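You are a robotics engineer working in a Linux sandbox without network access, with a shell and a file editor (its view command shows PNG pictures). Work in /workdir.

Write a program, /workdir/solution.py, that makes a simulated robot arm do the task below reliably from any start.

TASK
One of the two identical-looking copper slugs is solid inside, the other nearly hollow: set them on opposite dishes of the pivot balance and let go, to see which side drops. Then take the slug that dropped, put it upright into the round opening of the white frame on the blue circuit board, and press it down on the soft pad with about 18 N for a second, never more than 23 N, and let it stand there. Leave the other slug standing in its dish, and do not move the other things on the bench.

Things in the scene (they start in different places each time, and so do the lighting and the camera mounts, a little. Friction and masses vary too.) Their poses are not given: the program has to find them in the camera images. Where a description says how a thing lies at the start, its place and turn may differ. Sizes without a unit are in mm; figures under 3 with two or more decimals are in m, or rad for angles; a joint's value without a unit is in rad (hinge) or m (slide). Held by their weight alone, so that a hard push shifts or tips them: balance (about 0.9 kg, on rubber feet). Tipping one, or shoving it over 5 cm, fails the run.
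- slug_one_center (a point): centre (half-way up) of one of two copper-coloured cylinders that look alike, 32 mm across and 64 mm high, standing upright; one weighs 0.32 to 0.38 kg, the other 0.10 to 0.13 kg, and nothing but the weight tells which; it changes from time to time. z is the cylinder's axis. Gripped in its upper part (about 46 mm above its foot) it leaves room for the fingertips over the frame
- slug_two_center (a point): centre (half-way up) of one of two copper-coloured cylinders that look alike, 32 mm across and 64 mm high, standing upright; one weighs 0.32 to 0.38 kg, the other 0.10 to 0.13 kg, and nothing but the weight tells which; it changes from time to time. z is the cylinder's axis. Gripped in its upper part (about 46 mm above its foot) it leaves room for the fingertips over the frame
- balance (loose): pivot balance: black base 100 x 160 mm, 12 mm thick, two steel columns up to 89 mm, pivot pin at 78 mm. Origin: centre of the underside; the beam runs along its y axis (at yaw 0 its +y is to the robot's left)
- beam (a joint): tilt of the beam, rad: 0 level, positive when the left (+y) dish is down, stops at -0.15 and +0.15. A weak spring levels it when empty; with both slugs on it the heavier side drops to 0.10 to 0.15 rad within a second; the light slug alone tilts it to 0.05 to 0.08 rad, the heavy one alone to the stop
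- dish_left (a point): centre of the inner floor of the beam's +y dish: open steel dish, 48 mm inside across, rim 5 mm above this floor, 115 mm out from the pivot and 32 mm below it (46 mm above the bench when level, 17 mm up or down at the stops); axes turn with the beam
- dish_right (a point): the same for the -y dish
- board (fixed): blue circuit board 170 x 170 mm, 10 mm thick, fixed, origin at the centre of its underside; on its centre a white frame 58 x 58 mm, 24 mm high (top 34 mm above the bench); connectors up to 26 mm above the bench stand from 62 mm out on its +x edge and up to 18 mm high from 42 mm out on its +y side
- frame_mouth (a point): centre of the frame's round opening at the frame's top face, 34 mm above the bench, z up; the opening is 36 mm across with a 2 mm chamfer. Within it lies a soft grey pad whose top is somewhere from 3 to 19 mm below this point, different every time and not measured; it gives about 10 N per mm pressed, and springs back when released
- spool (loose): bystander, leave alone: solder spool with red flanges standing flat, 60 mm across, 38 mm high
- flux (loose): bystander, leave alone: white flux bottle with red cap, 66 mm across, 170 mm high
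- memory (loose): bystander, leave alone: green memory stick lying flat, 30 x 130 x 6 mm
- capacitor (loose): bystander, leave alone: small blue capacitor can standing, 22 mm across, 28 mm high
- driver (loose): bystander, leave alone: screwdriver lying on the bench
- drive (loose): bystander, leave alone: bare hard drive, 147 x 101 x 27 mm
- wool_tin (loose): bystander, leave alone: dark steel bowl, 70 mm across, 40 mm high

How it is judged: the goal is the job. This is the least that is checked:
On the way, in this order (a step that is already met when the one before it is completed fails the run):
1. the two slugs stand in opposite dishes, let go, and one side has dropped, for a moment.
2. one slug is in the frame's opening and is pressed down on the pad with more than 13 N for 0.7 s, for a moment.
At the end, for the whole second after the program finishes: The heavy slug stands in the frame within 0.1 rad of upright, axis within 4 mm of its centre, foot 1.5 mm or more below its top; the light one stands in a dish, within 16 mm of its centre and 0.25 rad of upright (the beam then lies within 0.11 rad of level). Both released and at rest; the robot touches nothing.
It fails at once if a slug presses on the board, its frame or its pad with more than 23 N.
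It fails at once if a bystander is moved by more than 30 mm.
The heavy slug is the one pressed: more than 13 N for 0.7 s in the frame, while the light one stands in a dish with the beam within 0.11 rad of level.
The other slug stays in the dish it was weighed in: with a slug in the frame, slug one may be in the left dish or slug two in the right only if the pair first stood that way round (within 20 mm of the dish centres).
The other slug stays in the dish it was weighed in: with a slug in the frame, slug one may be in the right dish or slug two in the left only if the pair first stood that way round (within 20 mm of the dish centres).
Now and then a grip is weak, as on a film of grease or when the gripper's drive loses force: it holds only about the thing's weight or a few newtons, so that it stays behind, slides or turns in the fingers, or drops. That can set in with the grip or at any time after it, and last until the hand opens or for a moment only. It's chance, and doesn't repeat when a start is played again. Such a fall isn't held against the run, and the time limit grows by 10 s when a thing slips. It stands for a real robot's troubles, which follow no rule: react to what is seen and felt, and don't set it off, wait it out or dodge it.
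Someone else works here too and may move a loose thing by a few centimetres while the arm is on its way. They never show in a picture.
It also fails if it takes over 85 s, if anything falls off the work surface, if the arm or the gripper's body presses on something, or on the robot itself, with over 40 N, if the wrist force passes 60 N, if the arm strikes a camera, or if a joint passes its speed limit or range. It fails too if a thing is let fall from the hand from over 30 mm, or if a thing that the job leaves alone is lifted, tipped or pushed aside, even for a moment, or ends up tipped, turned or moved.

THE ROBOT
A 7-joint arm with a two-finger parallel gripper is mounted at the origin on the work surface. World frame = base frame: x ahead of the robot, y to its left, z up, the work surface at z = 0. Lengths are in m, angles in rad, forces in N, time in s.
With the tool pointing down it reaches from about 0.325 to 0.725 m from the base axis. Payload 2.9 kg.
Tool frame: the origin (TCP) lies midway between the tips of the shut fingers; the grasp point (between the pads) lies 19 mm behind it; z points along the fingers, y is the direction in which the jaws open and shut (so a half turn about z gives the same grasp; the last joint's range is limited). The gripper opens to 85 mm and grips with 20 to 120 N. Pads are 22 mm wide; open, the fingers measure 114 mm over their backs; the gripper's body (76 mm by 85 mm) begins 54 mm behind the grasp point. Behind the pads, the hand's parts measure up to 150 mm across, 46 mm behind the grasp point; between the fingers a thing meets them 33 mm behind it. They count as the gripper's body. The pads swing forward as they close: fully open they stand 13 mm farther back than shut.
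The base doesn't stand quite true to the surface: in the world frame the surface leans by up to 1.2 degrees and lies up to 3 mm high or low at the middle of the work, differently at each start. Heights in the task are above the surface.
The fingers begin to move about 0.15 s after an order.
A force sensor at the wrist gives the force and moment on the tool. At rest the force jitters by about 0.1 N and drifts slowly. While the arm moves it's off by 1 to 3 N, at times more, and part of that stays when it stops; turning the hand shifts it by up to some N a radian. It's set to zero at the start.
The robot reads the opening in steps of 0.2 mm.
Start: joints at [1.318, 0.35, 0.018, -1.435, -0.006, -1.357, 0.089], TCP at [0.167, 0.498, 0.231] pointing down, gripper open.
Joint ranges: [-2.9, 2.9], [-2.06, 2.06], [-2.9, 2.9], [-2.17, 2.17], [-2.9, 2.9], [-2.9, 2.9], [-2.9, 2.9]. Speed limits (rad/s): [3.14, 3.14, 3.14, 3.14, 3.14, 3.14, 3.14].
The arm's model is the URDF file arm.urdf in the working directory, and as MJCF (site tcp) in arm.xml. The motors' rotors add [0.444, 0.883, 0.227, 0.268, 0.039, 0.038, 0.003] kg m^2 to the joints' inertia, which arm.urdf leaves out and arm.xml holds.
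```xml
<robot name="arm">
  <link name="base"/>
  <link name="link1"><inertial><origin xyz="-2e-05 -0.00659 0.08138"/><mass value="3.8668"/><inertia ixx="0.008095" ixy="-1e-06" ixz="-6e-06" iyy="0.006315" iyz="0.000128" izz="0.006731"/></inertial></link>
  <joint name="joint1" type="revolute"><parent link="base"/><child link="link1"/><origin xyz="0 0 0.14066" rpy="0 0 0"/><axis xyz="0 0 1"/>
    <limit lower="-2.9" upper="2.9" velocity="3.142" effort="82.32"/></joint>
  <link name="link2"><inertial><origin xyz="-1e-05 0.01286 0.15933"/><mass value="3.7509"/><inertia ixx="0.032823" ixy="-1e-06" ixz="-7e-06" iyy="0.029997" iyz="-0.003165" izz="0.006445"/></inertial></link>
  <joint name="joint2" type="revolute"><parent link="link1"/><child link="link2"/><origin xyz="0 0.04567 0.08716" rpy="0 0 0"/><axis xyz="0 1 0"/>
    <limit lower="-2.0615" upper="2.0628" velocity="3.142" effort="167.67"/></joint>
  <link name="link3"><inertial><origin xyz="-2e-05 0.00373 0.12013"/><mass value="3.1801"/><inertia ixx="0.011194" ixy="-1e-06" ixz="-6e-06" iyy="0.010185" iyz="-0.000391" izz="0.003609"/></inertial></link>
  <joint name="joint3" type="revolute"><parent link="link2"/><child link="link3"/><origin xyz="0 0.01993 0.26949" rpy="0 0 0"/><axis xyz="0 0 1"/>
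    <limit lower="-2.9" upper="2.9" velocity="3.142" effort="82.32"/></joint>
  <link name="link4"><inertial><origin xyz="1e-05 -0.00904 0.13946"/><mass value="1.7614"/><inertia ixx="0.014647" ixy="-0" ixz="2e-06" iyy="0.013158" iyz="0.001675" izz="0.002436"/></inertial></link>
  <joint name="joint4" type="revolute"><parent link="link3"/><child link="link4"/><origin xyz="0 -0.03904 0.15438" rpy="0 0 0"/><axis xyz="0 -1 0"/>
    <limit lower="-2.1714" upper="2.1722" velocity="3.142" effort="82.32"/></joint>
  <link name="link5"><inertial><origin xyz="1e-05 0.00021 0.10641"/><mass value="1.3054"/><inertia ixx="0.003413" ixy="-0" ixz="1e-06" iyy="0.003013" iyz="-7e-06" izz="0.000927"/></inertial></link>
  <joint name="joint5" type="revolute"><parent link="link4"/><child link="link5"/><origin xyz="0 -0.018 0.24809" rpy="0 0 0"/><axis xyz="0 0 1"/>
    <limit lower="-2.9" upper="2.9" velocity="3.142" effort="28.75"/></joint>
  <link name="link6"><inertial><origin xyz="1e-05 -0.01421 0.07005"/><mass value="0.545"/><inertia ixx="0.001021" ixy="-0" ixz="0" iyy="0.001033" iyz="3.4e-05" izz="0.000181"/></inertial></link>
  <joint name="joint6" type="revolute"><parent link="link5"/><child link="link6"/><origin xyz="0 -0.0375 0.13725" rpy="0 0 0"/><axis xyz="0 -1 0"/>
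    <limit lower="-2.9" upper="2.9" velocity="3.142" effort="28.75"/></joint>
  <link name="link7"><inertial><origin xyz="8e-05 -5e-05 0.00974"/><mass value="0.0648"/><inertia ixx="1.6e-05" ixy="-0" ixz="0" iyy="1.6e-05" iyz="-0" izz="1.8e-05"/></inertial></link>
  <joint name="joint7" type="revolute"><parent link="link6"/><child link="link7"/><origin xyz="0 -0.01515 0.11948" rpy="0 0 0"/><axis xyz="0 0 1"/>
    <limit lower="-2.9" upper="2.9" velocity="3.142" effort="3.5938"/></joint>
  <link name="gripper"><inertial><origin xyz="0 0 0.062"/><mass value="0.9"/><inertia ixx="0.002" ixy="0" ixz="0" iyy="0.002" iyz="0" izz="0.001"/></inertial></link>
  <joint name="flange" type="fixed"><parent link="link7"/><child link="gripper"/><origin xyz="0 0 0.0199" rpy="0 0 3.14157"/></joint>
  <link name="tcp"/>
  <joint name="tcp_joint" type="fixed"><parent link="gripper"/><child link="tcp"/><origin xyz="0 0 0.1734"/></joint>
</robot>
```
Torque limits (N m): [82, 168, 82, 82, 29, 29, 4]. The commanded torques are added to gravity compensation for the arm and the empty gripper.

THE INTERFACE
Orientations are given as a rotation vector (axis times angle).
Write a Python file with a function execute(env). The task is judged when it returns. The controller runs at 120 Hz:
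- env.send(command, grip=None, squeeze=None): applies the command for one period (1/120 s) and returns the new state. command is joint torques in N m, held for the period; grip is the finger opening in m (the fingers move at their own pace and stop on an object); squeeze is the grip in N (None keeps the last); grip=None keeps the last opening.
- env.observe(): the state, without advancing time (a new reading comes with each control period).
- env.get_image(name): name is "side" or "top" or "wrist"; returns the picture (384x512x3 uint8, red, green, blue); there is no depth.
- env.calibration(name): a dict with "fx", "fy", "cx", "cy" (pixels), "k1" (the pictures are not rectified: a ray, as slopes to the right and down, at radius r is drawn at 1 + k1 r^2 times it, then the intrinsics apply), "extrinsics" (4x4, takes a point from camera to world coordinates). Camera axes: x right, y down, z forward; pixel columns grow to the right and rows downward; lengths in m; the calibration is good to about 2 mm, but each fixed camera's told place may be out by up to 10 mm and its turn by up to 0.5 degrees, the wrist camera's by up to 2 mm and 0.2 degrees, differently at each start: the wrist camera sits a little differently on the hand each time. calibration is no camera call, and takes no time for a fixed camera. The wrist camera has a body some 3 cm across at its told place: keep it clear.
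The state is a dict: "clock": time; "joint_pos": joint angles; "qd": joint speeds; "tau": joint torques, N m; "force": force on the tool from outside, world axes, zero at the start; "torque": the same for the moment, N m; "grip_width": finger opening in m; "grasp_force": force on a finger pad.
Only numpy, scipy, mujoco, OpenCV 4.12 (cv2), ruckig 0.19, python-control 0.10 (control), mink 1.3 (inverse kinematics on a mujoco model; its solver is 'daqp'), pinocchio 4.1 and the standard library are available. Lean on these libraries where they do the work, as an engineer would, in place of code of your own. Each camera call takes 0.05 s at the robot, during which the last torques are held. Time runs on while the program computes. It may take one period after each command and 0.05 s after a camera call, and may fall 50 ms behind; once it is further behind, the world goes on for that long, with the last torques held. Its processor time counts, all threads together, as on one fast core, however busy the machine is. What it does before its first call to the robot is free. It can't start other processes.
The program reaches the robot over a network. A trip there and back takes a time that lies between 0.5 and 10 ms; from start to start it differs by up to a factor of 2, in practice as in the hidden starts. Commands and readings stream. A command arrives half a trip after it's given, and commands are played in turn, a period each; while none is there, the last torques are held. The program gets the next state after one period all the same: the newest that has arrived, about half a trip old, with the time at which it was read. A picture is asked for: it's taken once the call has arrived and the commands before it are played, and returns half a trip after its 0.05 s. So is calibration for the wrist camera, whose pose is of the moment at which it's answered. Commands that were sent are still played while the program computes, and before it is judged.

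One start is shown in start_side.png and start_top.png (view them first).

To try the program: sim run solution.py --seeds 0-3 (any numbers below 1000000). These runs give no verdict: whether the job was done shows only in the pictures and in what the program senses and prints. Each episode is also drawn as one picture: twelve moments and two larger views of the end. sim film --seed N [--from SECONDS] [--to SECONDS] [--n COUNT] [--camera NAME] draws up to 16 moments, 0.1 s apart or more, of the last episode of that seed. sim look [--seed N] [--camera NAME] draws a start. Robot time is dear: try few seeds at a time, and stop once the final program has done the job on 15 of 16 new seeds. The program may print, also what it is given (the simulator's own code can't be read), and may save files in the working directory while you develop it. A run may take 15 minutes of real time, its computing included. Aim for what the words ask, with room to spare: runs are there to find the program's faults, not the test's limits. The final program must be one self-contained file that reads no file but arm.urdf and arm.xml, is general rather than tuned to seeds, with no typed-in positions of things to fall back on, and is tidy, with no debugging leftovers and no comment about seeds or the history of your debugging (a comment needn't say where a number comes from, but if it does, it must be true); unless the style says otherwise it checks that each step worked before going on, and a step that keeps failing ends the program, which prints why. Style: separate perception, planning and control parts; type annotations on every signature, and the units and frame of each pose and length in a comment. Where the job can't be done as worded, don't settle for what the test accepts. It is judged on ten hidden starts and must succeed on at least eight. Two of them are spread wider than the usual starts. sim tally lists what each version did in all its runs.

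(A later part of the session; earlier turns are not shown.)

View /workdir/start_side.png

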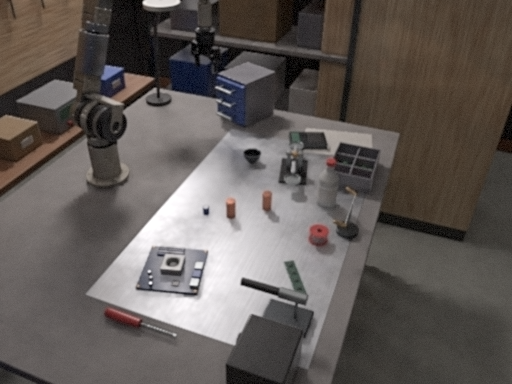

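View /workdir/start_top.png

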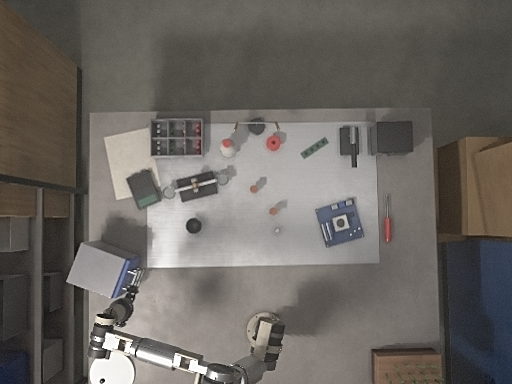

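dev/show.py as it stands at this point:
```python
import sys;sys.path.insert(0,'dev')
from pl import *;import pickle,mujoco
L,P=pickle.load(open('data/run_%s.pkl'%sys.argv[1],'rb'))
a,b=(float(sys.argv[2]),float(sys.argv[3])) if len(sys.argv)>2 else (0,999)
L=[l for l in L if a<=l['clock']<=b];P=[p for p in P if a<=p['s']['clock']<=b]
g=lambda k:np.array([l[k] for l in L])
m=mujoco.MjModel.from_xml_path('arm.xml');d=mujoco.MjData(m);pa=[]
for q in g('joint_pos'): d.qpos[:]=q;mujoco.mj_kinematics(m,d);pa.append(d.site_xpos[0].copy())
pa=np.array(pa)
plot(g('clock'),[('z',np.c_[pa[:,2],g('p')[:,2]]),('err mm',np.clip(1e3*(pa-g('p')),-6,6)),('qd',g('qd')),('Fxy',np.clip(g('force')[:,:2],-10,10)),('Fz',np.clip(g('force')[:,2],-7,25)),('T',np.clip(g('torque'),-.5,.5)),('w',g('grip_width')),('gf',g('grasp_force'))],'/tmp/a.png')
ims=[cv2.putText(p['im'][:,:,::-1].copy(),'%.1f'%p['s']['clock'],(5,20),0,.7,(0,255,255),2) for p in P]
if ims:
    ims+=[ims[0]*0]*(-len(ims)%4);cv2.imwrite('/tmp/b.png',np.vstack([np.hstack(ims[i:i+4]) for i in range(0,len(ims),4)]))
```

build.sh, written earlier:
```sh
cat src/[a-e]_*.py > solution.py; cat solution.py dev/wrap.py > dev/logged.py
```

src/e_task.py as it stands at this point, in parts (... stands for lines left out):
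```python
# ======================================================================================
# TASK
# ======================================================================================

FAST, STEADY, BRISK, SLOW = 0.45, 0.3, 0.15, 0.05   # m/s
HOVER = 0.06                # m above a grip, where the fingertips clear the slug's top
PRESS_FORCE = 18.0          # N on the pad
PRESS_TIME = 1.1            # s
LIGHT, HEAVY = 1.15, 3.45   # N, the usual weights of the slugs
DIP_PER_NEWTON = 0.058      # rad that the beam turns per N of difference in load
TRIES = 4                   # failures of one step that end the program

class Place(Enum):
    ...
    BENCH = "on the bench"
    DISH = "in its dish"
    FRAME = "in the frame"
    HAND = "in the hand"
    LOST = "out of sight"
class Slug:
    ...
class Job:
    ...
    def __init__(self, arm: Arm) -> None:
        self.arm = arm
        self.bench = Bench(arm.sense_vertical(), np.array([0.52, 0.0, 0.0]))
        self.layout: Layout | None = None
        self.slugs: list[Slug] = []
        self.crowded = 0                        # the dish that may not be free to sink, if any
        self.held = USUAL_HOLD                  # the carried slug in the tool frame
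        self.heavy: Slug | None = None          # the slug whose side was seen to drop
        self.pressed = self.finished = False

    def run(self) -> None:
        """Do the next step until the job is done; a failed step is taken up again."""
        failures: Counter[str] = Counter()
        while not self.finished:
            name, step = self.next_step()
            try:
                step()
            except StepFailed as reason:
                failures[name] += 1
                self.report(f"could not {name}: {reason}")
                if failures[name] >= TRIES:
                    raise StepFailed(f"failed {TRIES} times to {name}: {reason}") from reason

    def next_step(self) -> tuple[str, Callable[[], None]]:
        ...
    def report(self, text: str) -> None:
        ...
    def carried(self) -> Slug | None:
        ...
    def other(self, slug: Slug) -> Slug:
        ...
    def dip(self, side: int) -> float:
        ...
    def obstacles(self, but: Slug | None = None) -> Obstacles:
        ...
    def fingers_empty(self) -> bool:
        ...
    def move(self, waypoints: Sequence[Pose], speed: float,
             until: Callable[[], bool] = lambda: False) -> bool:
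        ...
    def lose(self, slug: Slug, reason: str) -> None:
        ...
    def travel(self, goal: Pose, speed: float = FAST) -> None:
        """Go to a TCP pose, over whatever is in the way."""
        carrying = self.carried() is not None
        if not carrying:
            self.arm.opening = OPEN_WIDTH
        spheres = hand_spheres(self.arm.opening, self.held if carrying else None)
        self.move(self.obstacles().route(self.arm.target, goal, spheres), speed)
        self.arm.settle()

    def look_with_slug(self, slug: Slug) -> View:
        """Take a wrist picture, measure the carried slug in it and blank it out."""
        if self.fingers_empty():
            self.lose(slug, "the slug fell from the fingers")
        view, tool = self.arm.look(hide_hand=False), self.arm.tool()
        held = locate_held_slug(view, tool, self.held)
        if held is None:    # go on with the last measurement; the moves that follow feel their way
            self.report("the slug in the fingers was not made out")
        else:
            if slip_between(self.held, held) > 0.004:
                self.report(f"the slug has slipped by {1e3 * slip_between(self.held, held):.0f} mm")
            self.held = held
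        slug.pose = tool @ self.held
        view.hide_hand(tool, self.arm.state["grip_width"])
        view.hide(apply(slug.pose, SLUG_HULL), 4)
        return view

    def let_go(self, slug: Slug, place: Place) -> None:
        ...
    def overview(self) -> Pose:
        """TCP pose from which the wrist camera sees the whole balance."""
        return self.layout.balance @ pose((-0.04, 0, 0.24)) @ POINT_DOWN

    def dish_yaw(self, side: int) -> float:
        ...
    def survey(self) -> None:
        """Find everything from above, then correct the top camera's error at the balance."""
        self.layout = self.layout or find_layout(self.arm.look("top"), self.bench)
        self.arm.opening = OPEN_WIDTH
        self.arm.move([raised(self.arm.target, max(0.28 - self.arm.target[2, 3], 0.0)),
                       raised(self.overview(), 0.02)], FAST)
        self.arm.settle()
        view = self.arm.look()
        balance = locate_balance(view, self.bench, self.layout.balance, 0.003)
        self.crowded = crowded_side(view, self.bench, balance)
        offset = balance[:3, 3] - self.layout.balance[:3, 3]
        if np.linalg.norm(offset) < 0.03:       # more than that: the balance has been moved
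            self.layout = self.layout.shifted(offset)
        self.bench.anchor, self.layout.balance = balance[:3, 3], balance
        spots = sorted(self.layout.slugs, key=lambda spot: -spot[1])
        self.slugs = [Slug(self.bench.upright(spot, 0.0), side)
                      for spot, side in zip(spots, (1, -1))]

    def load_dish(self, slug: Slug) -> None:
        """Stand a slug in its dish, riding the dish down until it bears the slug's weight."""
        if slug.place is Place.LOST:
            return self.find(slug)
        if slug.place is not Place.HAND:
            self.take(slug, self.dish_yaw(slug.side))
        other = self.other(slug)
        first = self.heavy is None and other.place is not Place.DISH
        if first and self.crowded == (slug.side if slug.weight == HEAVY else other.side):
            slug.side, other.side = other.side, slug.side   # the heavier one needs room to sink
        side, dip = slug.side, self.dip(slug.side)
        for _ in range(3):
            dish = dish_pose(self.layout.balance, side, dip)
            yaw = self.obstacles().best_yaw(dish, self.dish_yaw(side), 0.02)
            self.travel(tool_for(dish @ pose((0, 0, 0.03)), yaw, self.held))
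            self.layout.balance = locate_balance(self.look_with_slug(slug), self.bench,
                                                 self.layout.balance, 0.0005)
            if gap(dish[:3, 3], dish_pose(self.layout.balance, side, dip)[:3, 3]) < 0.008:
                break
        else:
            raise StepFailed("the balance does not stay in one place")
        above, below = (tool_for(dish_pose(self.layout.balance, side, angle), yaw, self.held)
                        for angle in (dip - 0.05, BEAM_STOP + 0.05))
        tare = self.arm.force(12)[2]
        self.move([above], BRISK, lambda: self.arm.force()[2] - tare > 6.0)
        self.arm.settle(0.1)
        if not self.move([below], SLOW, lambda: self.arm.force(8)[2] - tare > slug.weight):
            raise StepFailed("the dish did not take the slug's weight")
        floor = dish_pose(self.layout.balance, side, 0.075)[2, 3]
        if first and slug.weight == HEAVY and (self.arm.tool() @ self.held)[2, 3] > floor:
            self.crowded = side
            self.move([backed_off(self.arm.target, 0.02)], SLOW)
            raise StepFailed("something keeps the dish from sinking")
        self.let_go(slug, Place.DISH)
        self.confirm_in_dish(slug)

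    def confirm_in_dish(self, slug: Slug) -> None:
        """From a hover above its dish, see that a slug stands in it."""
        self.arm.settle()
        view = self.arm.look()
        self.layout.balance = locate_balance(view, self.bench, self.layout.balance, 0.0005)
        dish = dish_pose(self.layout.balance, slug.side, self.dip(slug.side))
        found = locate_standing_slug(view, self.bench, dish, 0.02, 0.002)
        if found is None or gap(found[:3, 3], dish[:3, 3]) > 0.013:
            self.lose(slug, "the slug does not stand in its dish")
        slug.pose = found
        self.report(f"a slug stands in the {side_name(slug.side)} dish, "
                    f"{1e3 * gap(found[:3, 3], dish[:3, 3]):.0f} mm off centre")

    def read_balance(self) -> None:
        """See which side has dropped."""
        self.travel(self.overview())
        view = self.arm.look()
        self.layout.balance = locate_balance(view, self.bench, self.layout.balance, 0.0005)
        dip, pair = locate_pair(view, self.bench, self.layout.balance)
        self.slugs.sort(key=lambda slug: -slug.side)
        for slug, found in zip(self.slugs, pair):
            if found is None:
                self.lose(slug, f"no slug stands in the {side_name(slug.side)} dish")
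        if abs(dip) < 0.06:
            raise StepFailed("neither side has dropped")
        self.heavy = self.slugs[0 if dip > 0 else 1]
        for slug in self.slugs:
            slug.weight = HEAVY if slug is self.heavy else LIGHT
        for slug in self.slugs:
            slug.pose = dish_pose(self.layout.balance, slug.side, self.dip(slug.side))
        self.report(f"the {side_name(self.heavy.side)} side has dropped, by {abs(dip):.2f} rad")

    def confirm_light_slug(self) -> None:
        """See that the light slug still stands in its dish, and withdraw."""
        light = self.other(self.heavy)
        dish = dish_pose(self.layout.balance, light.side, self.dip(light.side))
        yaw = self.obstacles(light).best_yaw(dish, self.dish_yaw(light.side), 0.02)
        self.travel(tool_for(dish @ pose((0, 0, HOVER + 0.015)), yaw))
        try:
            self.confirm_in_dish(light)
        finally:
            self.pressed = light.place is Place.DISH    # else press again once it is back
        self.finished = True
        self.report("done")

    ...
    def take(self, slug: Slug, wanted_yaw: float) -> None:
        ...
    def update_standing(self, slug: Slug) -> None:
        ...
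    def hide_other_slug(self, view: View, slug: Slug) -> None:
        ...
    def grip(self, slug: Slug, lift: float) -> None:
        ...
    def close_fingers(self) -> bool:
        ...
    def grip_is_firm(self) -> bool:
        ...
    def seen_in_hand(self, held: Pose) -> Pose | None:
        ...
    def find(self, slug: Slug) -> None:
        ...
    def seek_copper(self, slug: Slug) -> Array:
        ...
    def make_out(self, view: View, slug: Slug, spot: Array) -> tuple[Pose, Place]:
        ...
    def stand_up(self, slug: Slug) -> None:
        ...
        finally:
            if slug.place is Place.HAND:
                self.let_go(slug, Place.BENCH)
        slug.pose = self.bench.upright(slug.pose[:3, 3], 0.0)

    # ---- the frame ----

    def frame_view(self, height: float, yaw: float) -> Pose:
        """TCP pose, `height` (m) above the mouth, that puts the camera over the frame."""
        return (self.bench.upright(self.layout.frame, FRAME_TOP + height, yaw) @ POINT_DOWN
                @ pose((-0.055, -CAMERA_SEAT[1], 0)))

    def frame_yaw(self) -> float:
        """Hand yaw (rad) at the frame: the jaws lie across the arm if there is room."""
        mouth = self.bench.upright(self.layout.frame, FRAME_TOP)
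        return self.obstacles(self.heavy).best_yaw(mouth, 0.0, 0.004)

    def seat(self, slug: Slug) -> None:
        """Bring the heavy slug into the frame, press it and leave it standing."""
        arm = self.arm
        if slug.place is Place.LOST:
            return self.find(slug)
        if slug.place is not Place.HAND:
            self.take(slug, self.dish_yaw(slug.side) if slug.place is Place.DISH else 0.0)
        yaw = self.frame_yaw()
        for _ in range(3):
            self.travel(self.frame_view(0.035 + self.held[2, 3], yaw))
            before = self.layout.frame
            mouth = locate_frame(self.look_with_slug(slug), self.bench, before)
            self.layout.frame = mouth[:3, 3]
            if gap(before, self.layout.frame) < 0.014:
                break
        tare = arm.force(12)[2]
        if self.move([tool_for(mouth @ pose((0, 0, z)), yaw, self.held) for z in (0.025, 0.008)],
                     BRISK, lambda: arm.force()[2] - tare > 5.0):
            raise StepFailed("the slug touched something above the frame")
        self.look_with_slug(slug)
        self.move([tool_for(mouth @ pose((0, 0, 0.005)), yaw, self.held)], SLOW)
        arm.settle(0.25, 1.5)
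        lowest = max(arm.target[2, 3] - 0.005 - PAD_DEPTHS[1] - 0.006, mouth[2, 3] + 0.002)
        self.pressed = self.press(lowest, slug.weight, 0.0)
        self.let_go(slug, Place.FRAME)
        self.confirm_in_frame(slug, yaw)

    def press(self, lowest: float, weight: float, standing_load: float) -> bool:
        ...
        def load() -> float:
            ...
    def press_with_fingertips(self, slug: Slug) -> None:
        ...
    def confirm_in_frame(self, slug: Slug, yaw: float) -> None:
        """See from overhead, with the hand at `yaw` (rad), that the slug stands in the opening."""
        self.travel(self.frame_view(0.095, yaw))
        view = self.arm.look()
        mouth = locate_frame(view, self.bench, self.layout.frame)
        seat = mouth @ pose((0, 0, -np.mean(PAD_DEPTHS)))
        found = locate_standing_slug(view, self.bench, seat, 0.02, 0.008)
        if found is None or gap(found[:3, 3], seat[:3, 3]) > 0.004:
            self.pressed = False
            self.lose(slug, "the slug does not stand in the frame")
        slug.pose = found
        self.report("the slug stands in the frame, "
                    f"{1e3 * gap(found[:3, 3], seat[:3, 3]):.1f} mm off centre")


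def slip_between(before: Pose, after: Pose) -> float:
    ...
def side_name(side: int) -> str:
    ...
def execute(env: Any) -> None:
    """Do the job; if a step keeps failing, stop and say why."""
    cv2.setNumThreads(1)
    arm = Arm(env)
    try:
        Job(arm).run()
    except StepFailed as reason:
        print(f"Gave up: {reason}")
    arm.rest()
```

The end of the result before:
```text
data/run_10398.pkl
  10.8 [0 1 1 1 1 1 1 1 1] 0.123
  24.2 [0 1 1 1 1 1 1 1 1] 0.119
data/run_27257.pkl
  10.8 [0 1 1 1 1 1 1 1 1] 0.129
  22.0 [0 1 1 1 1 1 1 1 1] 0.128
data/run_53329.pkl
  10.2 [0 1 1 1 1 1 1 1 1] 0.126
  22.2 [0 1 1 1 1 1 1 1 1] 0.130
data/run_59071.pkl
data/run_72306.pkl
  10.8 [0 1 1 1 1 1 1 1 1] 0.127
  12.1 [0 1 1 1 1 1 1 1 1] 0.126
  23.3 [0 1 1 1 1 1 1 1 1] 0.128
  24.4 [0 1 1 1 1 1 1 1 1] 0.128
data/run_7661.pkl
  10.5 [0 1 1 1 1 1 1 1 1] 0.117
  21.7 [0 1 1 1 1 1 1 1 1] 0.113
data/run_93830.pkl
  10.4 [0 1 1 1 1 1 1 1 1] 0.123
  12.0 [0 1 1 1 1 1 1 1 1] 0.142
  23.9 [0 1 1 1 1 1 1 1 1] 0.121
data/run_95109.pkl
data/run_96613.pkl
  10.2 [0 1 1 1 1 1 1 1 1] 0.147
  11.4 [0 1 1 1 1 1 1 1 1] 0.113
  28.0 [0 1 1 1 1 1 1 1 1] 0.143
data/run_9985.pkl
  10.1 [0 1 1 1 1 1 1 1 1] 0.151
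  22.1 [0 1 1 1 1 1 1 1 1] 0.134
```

```bash
cd /workdir && python - <<'E'
s=open('src/e_task.py').read()
def rep(a,b):
    global s
    assert s.count(a)==1,(s.count(a),a)
    s=s.replace(a,b)
rep('''        self.bench = Bench(arm.sense_vertical(), np.array([0.52, 0.0, 0.0]))
        self.layout: Layout | None = None
''','''        # Until it is measured, the bench is taken to pass z = 0 in the middle of the arm's reach.
        self.bench = Bench(arm.sense_vertical(), np.array([MID_REACH, 0.0, 0.0]))
        self.layout: Layout | None = None
''')
rep('''        self.pressed = self.finished = False
''','''        self.sidestep = np.eye(4)               # tool frame; gives a retry other reflections
        self.pressed = self.finished = False
''')
rep('''                step()
            except StepFailed as reason:
                failures[name] += 1
''','''                step()
                self.sidestep = np.eye(4)
            except StepFailed as reason:
                failures[name] += 1
                self.sidestep = pose((0, 0.012 * (-1) ** failures[name], -0.01 * failures[name]))
''')
rep('''    def look_with_slug(self''','''    def camera_over(self, spot: Array, height: float, yaw: float) -> Pose:
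        """TCP pose, `height` (m) above the bench at `yaw` (rad), that looks down on `spot` (m)."""
        return (self.bench.upright(spot, height, yaw) @ POINT_DOWN
                @ pose((-0.055, -CAMERA_SEAT[1], 0)) @ self.sidestep)

    def look_with_slug(self''')
rep('''pose((-0.04, 0, 0.24)) @ POINT_DOWN
''','''pose((-0.04, 0, 0.24)) @ POINT_DOWN @ self.sidestep

    def look_at_balance(self, viewpoint: Pose) -> View:
        """Go to a TCP pose from which the hub is in view, and measure the balance anew."""
        self.travel(viewpoint)
        slug = self.carried()
        view = self.arm.look() if slug is None else self.look_with_slug(slug)
        self.layout.balance = locate_balance(view, self.bench, self.layout.balance, 0.0005)
        return view
''')
a=s.index("        for _ in range(3):\n            dish = dish_pose(self.layout.balance, side, dip)")
b=s.index("        above, below = ")
s=s[:a]+"        yaw = self.hover_over_dish(slug)\n"+s[b:]
rep('''    def load_dish(self''','''    def hover_over_dish(self, slug: Slug) -> float:
        """Find the balance and bring the carried slug over its dish; return the hand yaw (rad)."""
        side, dip = slug.side, self.dip(slug.side)
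        for _ in range(2):
            try:
                self.look_at_balance(self.camera_over(
                    self.layout.balance[:3, 3], COLUMN_HEIGHT + 0.02 + self.held[2, 3],
                    self.dish_yaw(side)))
            except StepFailed:
                if slug.place is not Place.HAND:
                    raise
                self.look_at_balance(self.overview())
            dish = dish_pose(self.layout.balance, side, dip)
            yaw = self.obstacles().best_yaw(dish, self.dish_yaw(side), 0.02)
            self.travel(tool_for(dish @ pose((0, 0, 0.03)), yaw, self.held))
            if not balance_seems_moved(self.look_with_slug(slug), self.bench, self.layout.balance):
                break
        return yaw

    def load_dish(self''')
a=s.index("    def confirm_in_dish(self")
b=s.index("        dish = dish_pose(self.layout.balance, slug.side, self.dip(slug.side))\n        found")
s=s[:a]+'''    def confirm_in_dish(self, slug: Slug, view: View) -> None:
        """See in a wrist view that a slug stands in its dish."""
'''+s[b:]
rep('''        self.confirm_in_dish(slug)
''','''        self.arm.settle()
        self.confirm_in_dish(slug, self.arm.look())
''')
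rep('''        self.travel(self.overview())
        view = self.arm.look()
        self.layout.balance = locate_balance(view, self.bench, self.layout.balance, 0.0005)
        dip, pair''','''        view = self.look_at_balance(self.overview())
        dip, pair''')
a=s.index("        dish = dish_pose(self.layout.balance, light.side")
b=s.index("        finally:\n            self.pressed = light")
s=s[:a]+'''        try:
            self.confirm_in_dish(light, self.look_at_balance(self.overview()))
'''+s[b:]
rep('''"""See that the light slug still stands in its dish, and withdraw."""''','''"""See, from well above, that the light slug still stands in its dish."""''')
a=s.index("    def frame_view(self")
b=s.index("    def frame_yaw(self")
s=s[:a]+s[b:]
rep("self.travel(self.frame_view(0.035 + self.held[2, 3], yaw))","self.travel(self.camera_over(self.layout.frame, FRAME_TOP + 0.035 + self.held[2, 3], yaw))")
rep("self.travel(self.frame_view(0.095, yaw))","self.travel(self.camera_over(self.layout.frame, FRAME_TOP + 0.095, yaw))")
rep('''        lowest = max(arm.target[2, 3] - 0.005 - PAD_DEPTHS[1] - 0.006, mouth[2, 3] + 0.002)
        self.pressed = self.press(lowest, slug.weight, 0.0)
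''','''        self.pressed = self.press(mouth[2, 3] + 0.001, slug.weight, 0.0)
''')
rep('''HOVER = 0.06 ''','''MID_REACH = 0.525           # m from the base axis
HOVER = 0.06 ''')
open('src/e_task.py','w').write(s)
E
sh build.sh; sim run dev/logged.py --seeds 300-301
```

```text
seed 300: ran (54.06 s, 0.64 s of it while the program computed)
  peaks (forces smoothed over 0.04 s; joint_speed as a share of its limit): {'wrist_N': 15.62, 'joint_speed': 0.73}; upsets: ['balance was moved 15 mm at 13.4 s']
  printed:
      9.7 s  could not load the left dish: the grip did not hold
     12.2 s  took a slug on the bench; it feels like 3.0 N
     20.2 s  a slug stands in the left dish, 0 mm off centre
     25.9 s  took a slug on the bench; it feels like 1.2 N
     33.0 s  a slug stands in the right dish, 1 mm off centre
     34.7 s  the left side has dropped, by 0.14 rad
     39.9 s  took a slug in its dish; it feels like 3.6 N
     43.4 s  the slug has slipped by 5 mm
     49.0 s  pressed with 17.5 to 18.3 N for 1.1 s
     51.0 s  the slug stands in the frame, 0.7 mm off centre
     52.6 s  a slug stands in the right dish, 1 mm off centre
     52.6 s  done
    log 65651
seed 301: ran (51.73 s, 0.78 s of it while the program computed)
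  peaks (forces smoothed over 0.04 s; joint_speed as a share of its limit): {'wrist_N': 16.37, 'joint_speed': 0.69}; upsets: ['balance was moved 23 mm at 3.8 s']
  printed:
      8.0 s  took a slug on the bench; it feels like 3.1 N
     15.7 s  a slug stands in the left dish, 1 mm off centre
     21.4 s  took a slug on the bench; it feels like 1.3 N
     28.1 s  a slug stands in the right dish, 1 mm off centre
     30.2 s  the left side has dropped, by 0.12 rad
     35.2 s  took a slug in its dish; it feels like 3.0 N
     46.0 s  pressed with 17.5 to 18.7 N for 1.1 s
     48.0 s  the slug stands in the frame, 0.5 mm off centre
     50.3 s  a slug stands in the right dish, 2 mm off centre
     50.3 s  done
    log 56274
seed 300 drawn, picture: /workdir/pics/film_15_300.png
seed 301 drawn, picture: /workdir/pics/film_15_301.png
2 run
```

View /workdir/pics/film_15_300.png

```bash
cd /workdir && python dev/show.py 65651
```

View /tmp/b.png

View /tmp/a.png

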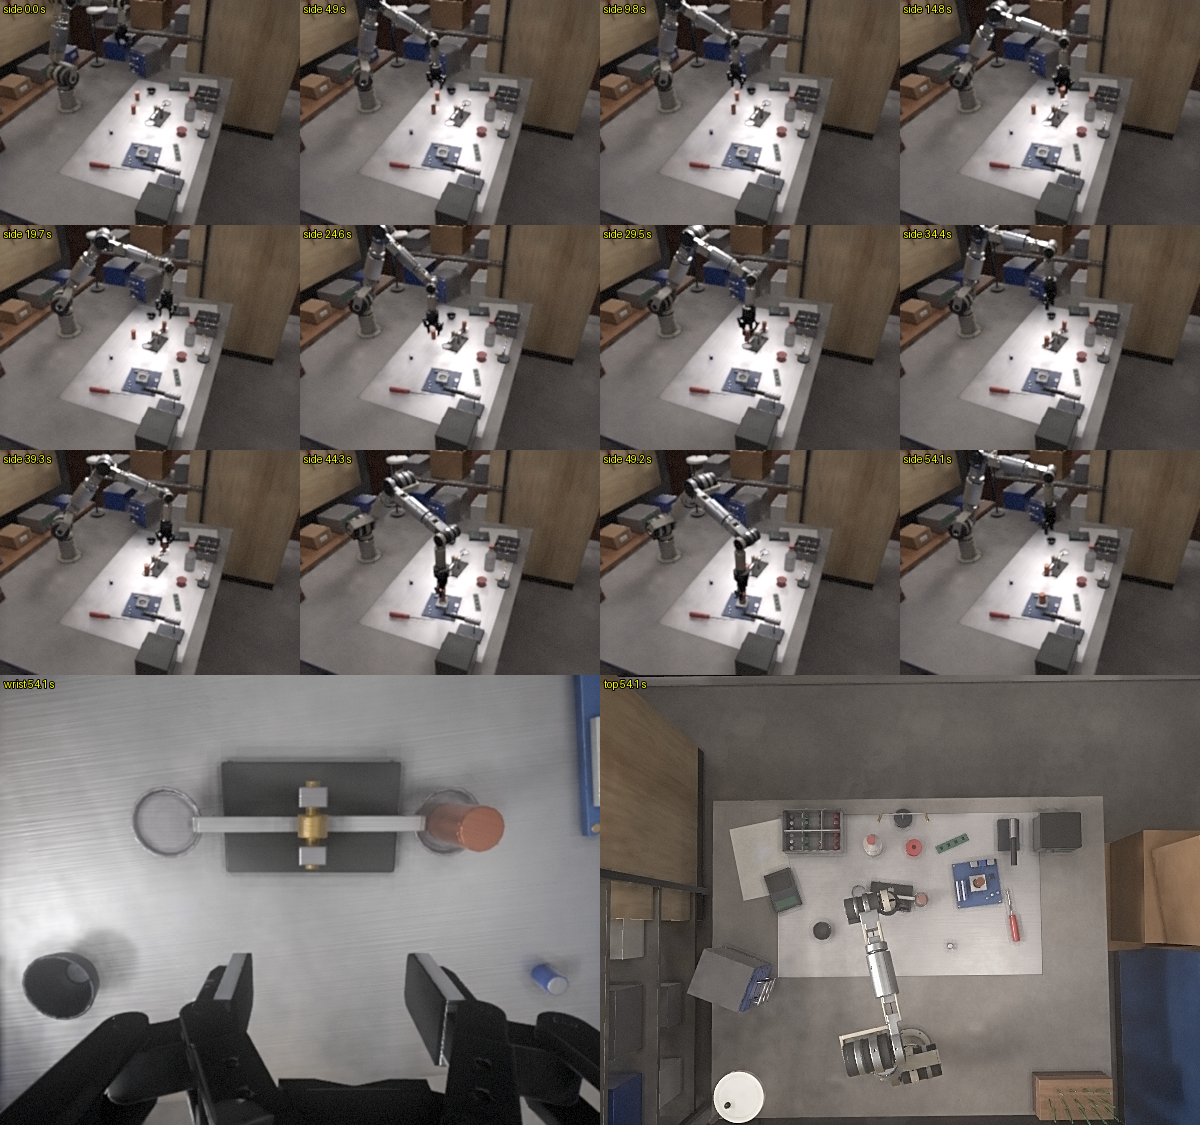

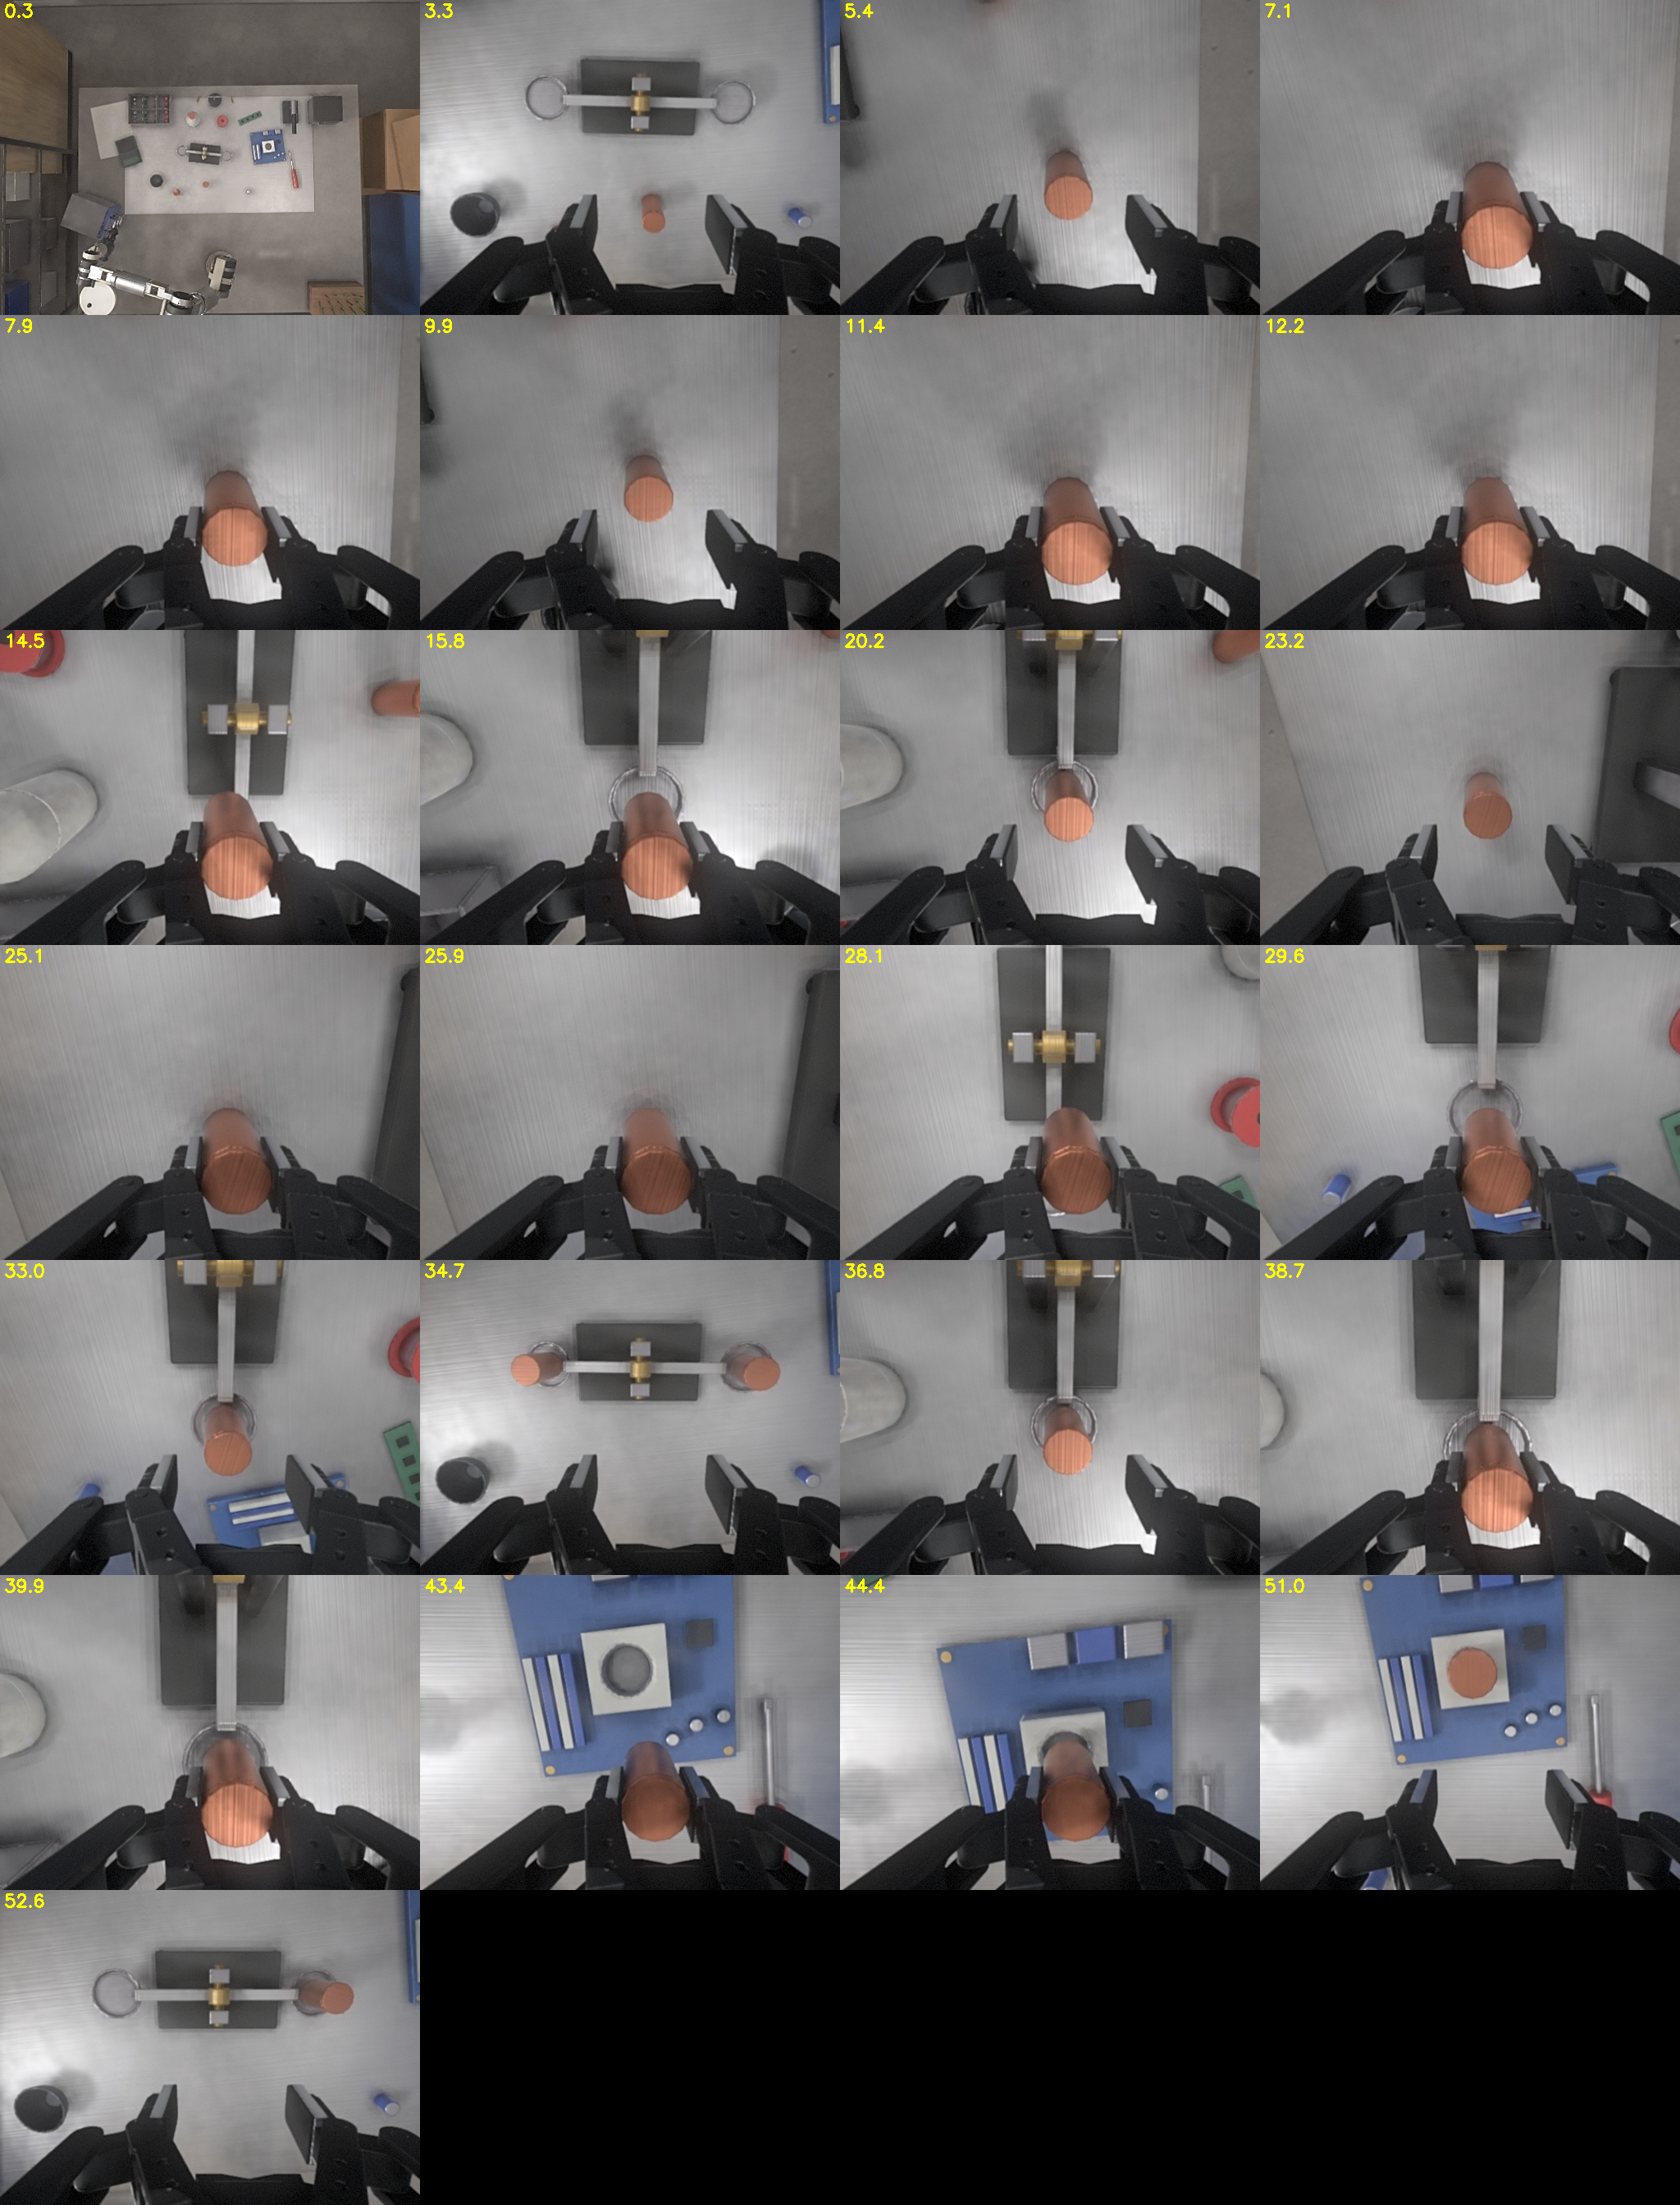

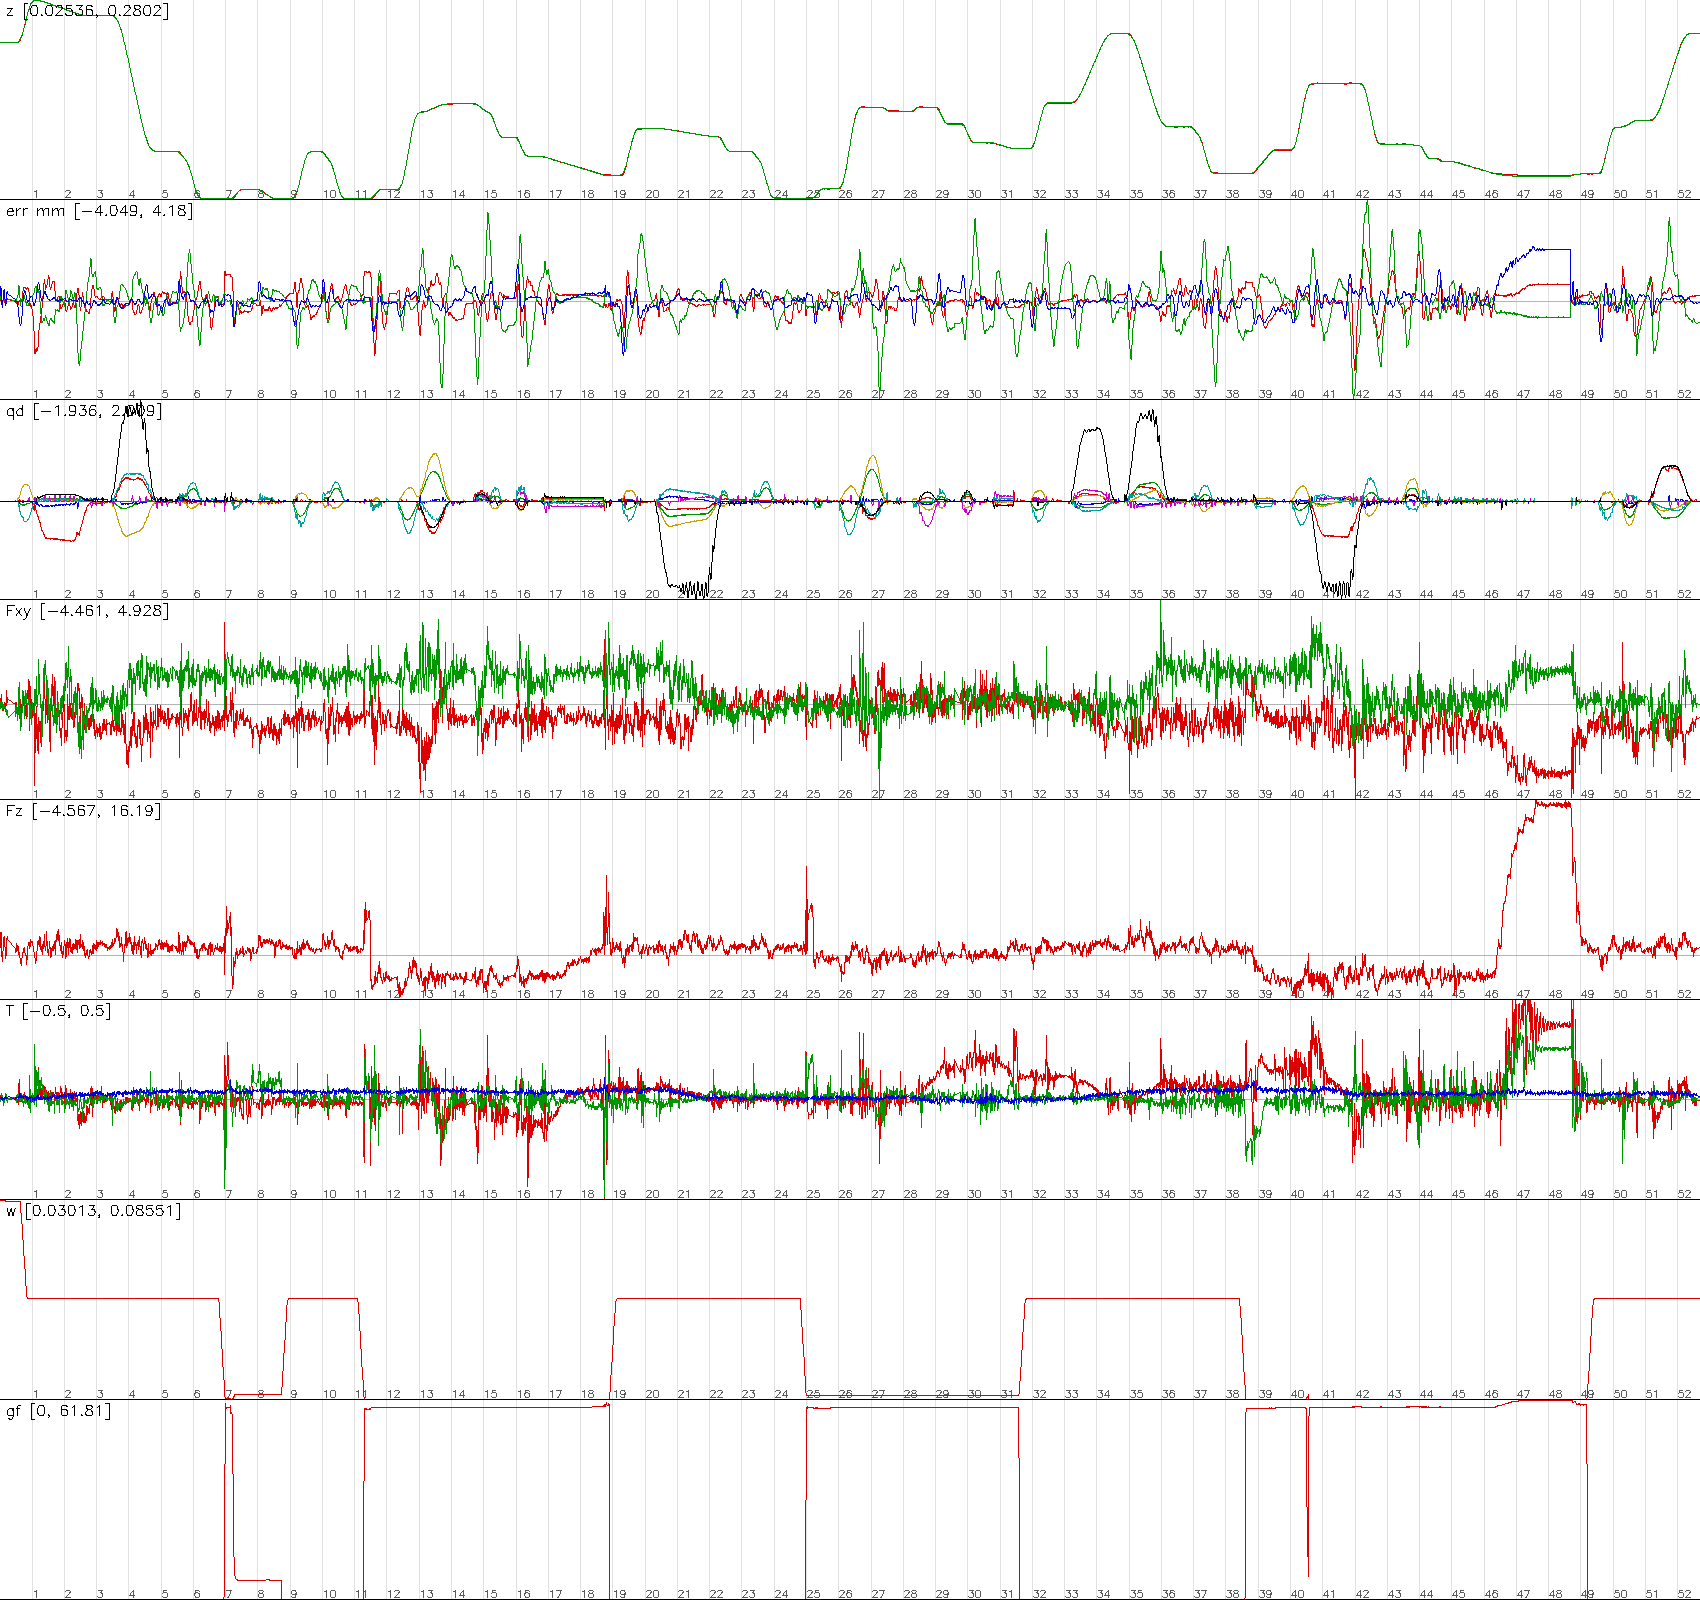

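```bash
cd /workdir && cat > dev/mkdrop.sh <<'E'
# usage: mkdrop.sh <nth take> <delay s> ; builds dev/drop.py
cat solution.py > dev/drop.py
cat >> dev/drop.py <<EOF

_drop={'n':0,'t':None}
_rep=Job.report
def _report(self,text):
    _rep(self,text)
    if text.startswith('took'):
        _drop['n']+=1
        if _drop['n']==$1: _drop['t']=self.arm.state['clock']+$2; print('INJECTED DROP at',_drop['t'])
Job.report=_report
def _send(self,torque):
    t=_drop['t'];g=self.opening
    if t is not None and t-.15<self.state['clock']<t+.0 and g==0: g=0.034
    self.state=self.env.send(torque,grip=g,squeeze=self.squeeze);self.forces.append(self.state['force'])
Arm._send=_send
EOF
cat dev/wrap.py >> dev/drop.py
E
sh dev/mkdrop.sh 1 0.9; sim run dev/drop.py --seeds 302; sh dev/mkdrop.sh 3 0.45; sim run dev/drop.py --seeds 303
```

```text
seed 302: ran (72.34 s, 0.92 s of it while the program computed)
  peaks (forces smoothed over 0.04 s; joint_speed as a share of its limit): {'wrist_N': 14.94, 'joint_speed': 0.71}; upsets: ['balance was moved 35 mm at 3.7 s']
  printed:
      8.2 s  took a slug on the bench; it feels like 4.1 N
    INJECTED DROP at 9.058300000000001
      9.4 s  could not load the left dish: the slug fell from the fingers
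     12.8 s  the slug lies on its side
     29.3 s  took a slug on the bench; it feels like 3.7 N
     37.7 s  a slug stands in the right dish, 2 mm off centre
     43.2 s  took a slug on the bench; it feels like 1.8 N
     50.9 s  a slug stands in the left dish, 0 mm off centre
     52.9 s  the right side has dropped, by 0.14 rad
     58.0 s  took a slug in its dish; it feels like 3.7 N
     66.2 s  pressed with 17.5 to 18.0 N for 1.1 s
     68.5 s  the slug stands in the frame, 0.4 mm off centre
     70.8 s  a slug stands in the left dish, 1 mm off centre
     70.8 s  done
    log 87607
seed 302 drawn, picture: /workdir/pics/film_16_302.png
1 run
seed 303: ran (71.41 s, 0.68 s of it while the program computed)
  peaks (forces smoothed over 0.04 s; joint_speed as a share of its limit): {'wrist_N': 15.09, 'joint_speed': 0.74}
  printed:
      7.4 s  took a slug on the bench; it feels like 3.4 N
     16.6 s  a slug stands in the right dish, 1 mm off centre
     21.9 s  took a slug on the bench; it feels like 1.0 N
     29.6 s  a slug stands in the left dish, 2 mm off centre
     31.6 s  the right side has dropped, by 0.11 rad
     36.5 s  took a slug in its dish; it feels like 3.3 N
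    INJECTED DROP at 36.9583
     37.4 s  could not seat the heavy slug: the slug fell from the fingers
     41.3 s  the slug lies on its side
     57.4 s  took a slug on the bench; it feels like 3.2 N
     65.8 s  pressed with 17.2 to 17.6 N for 1.1 s
     67.7 s  the slug stands in the frame, 0.2 mm off centre
     69.9 s  a slug stands in the left dish, 5 mm off centre
     69.9 s  done
    log 28828
seed 303 drawn, picture: /workdir/pics/film_17_303.png
1 run
```

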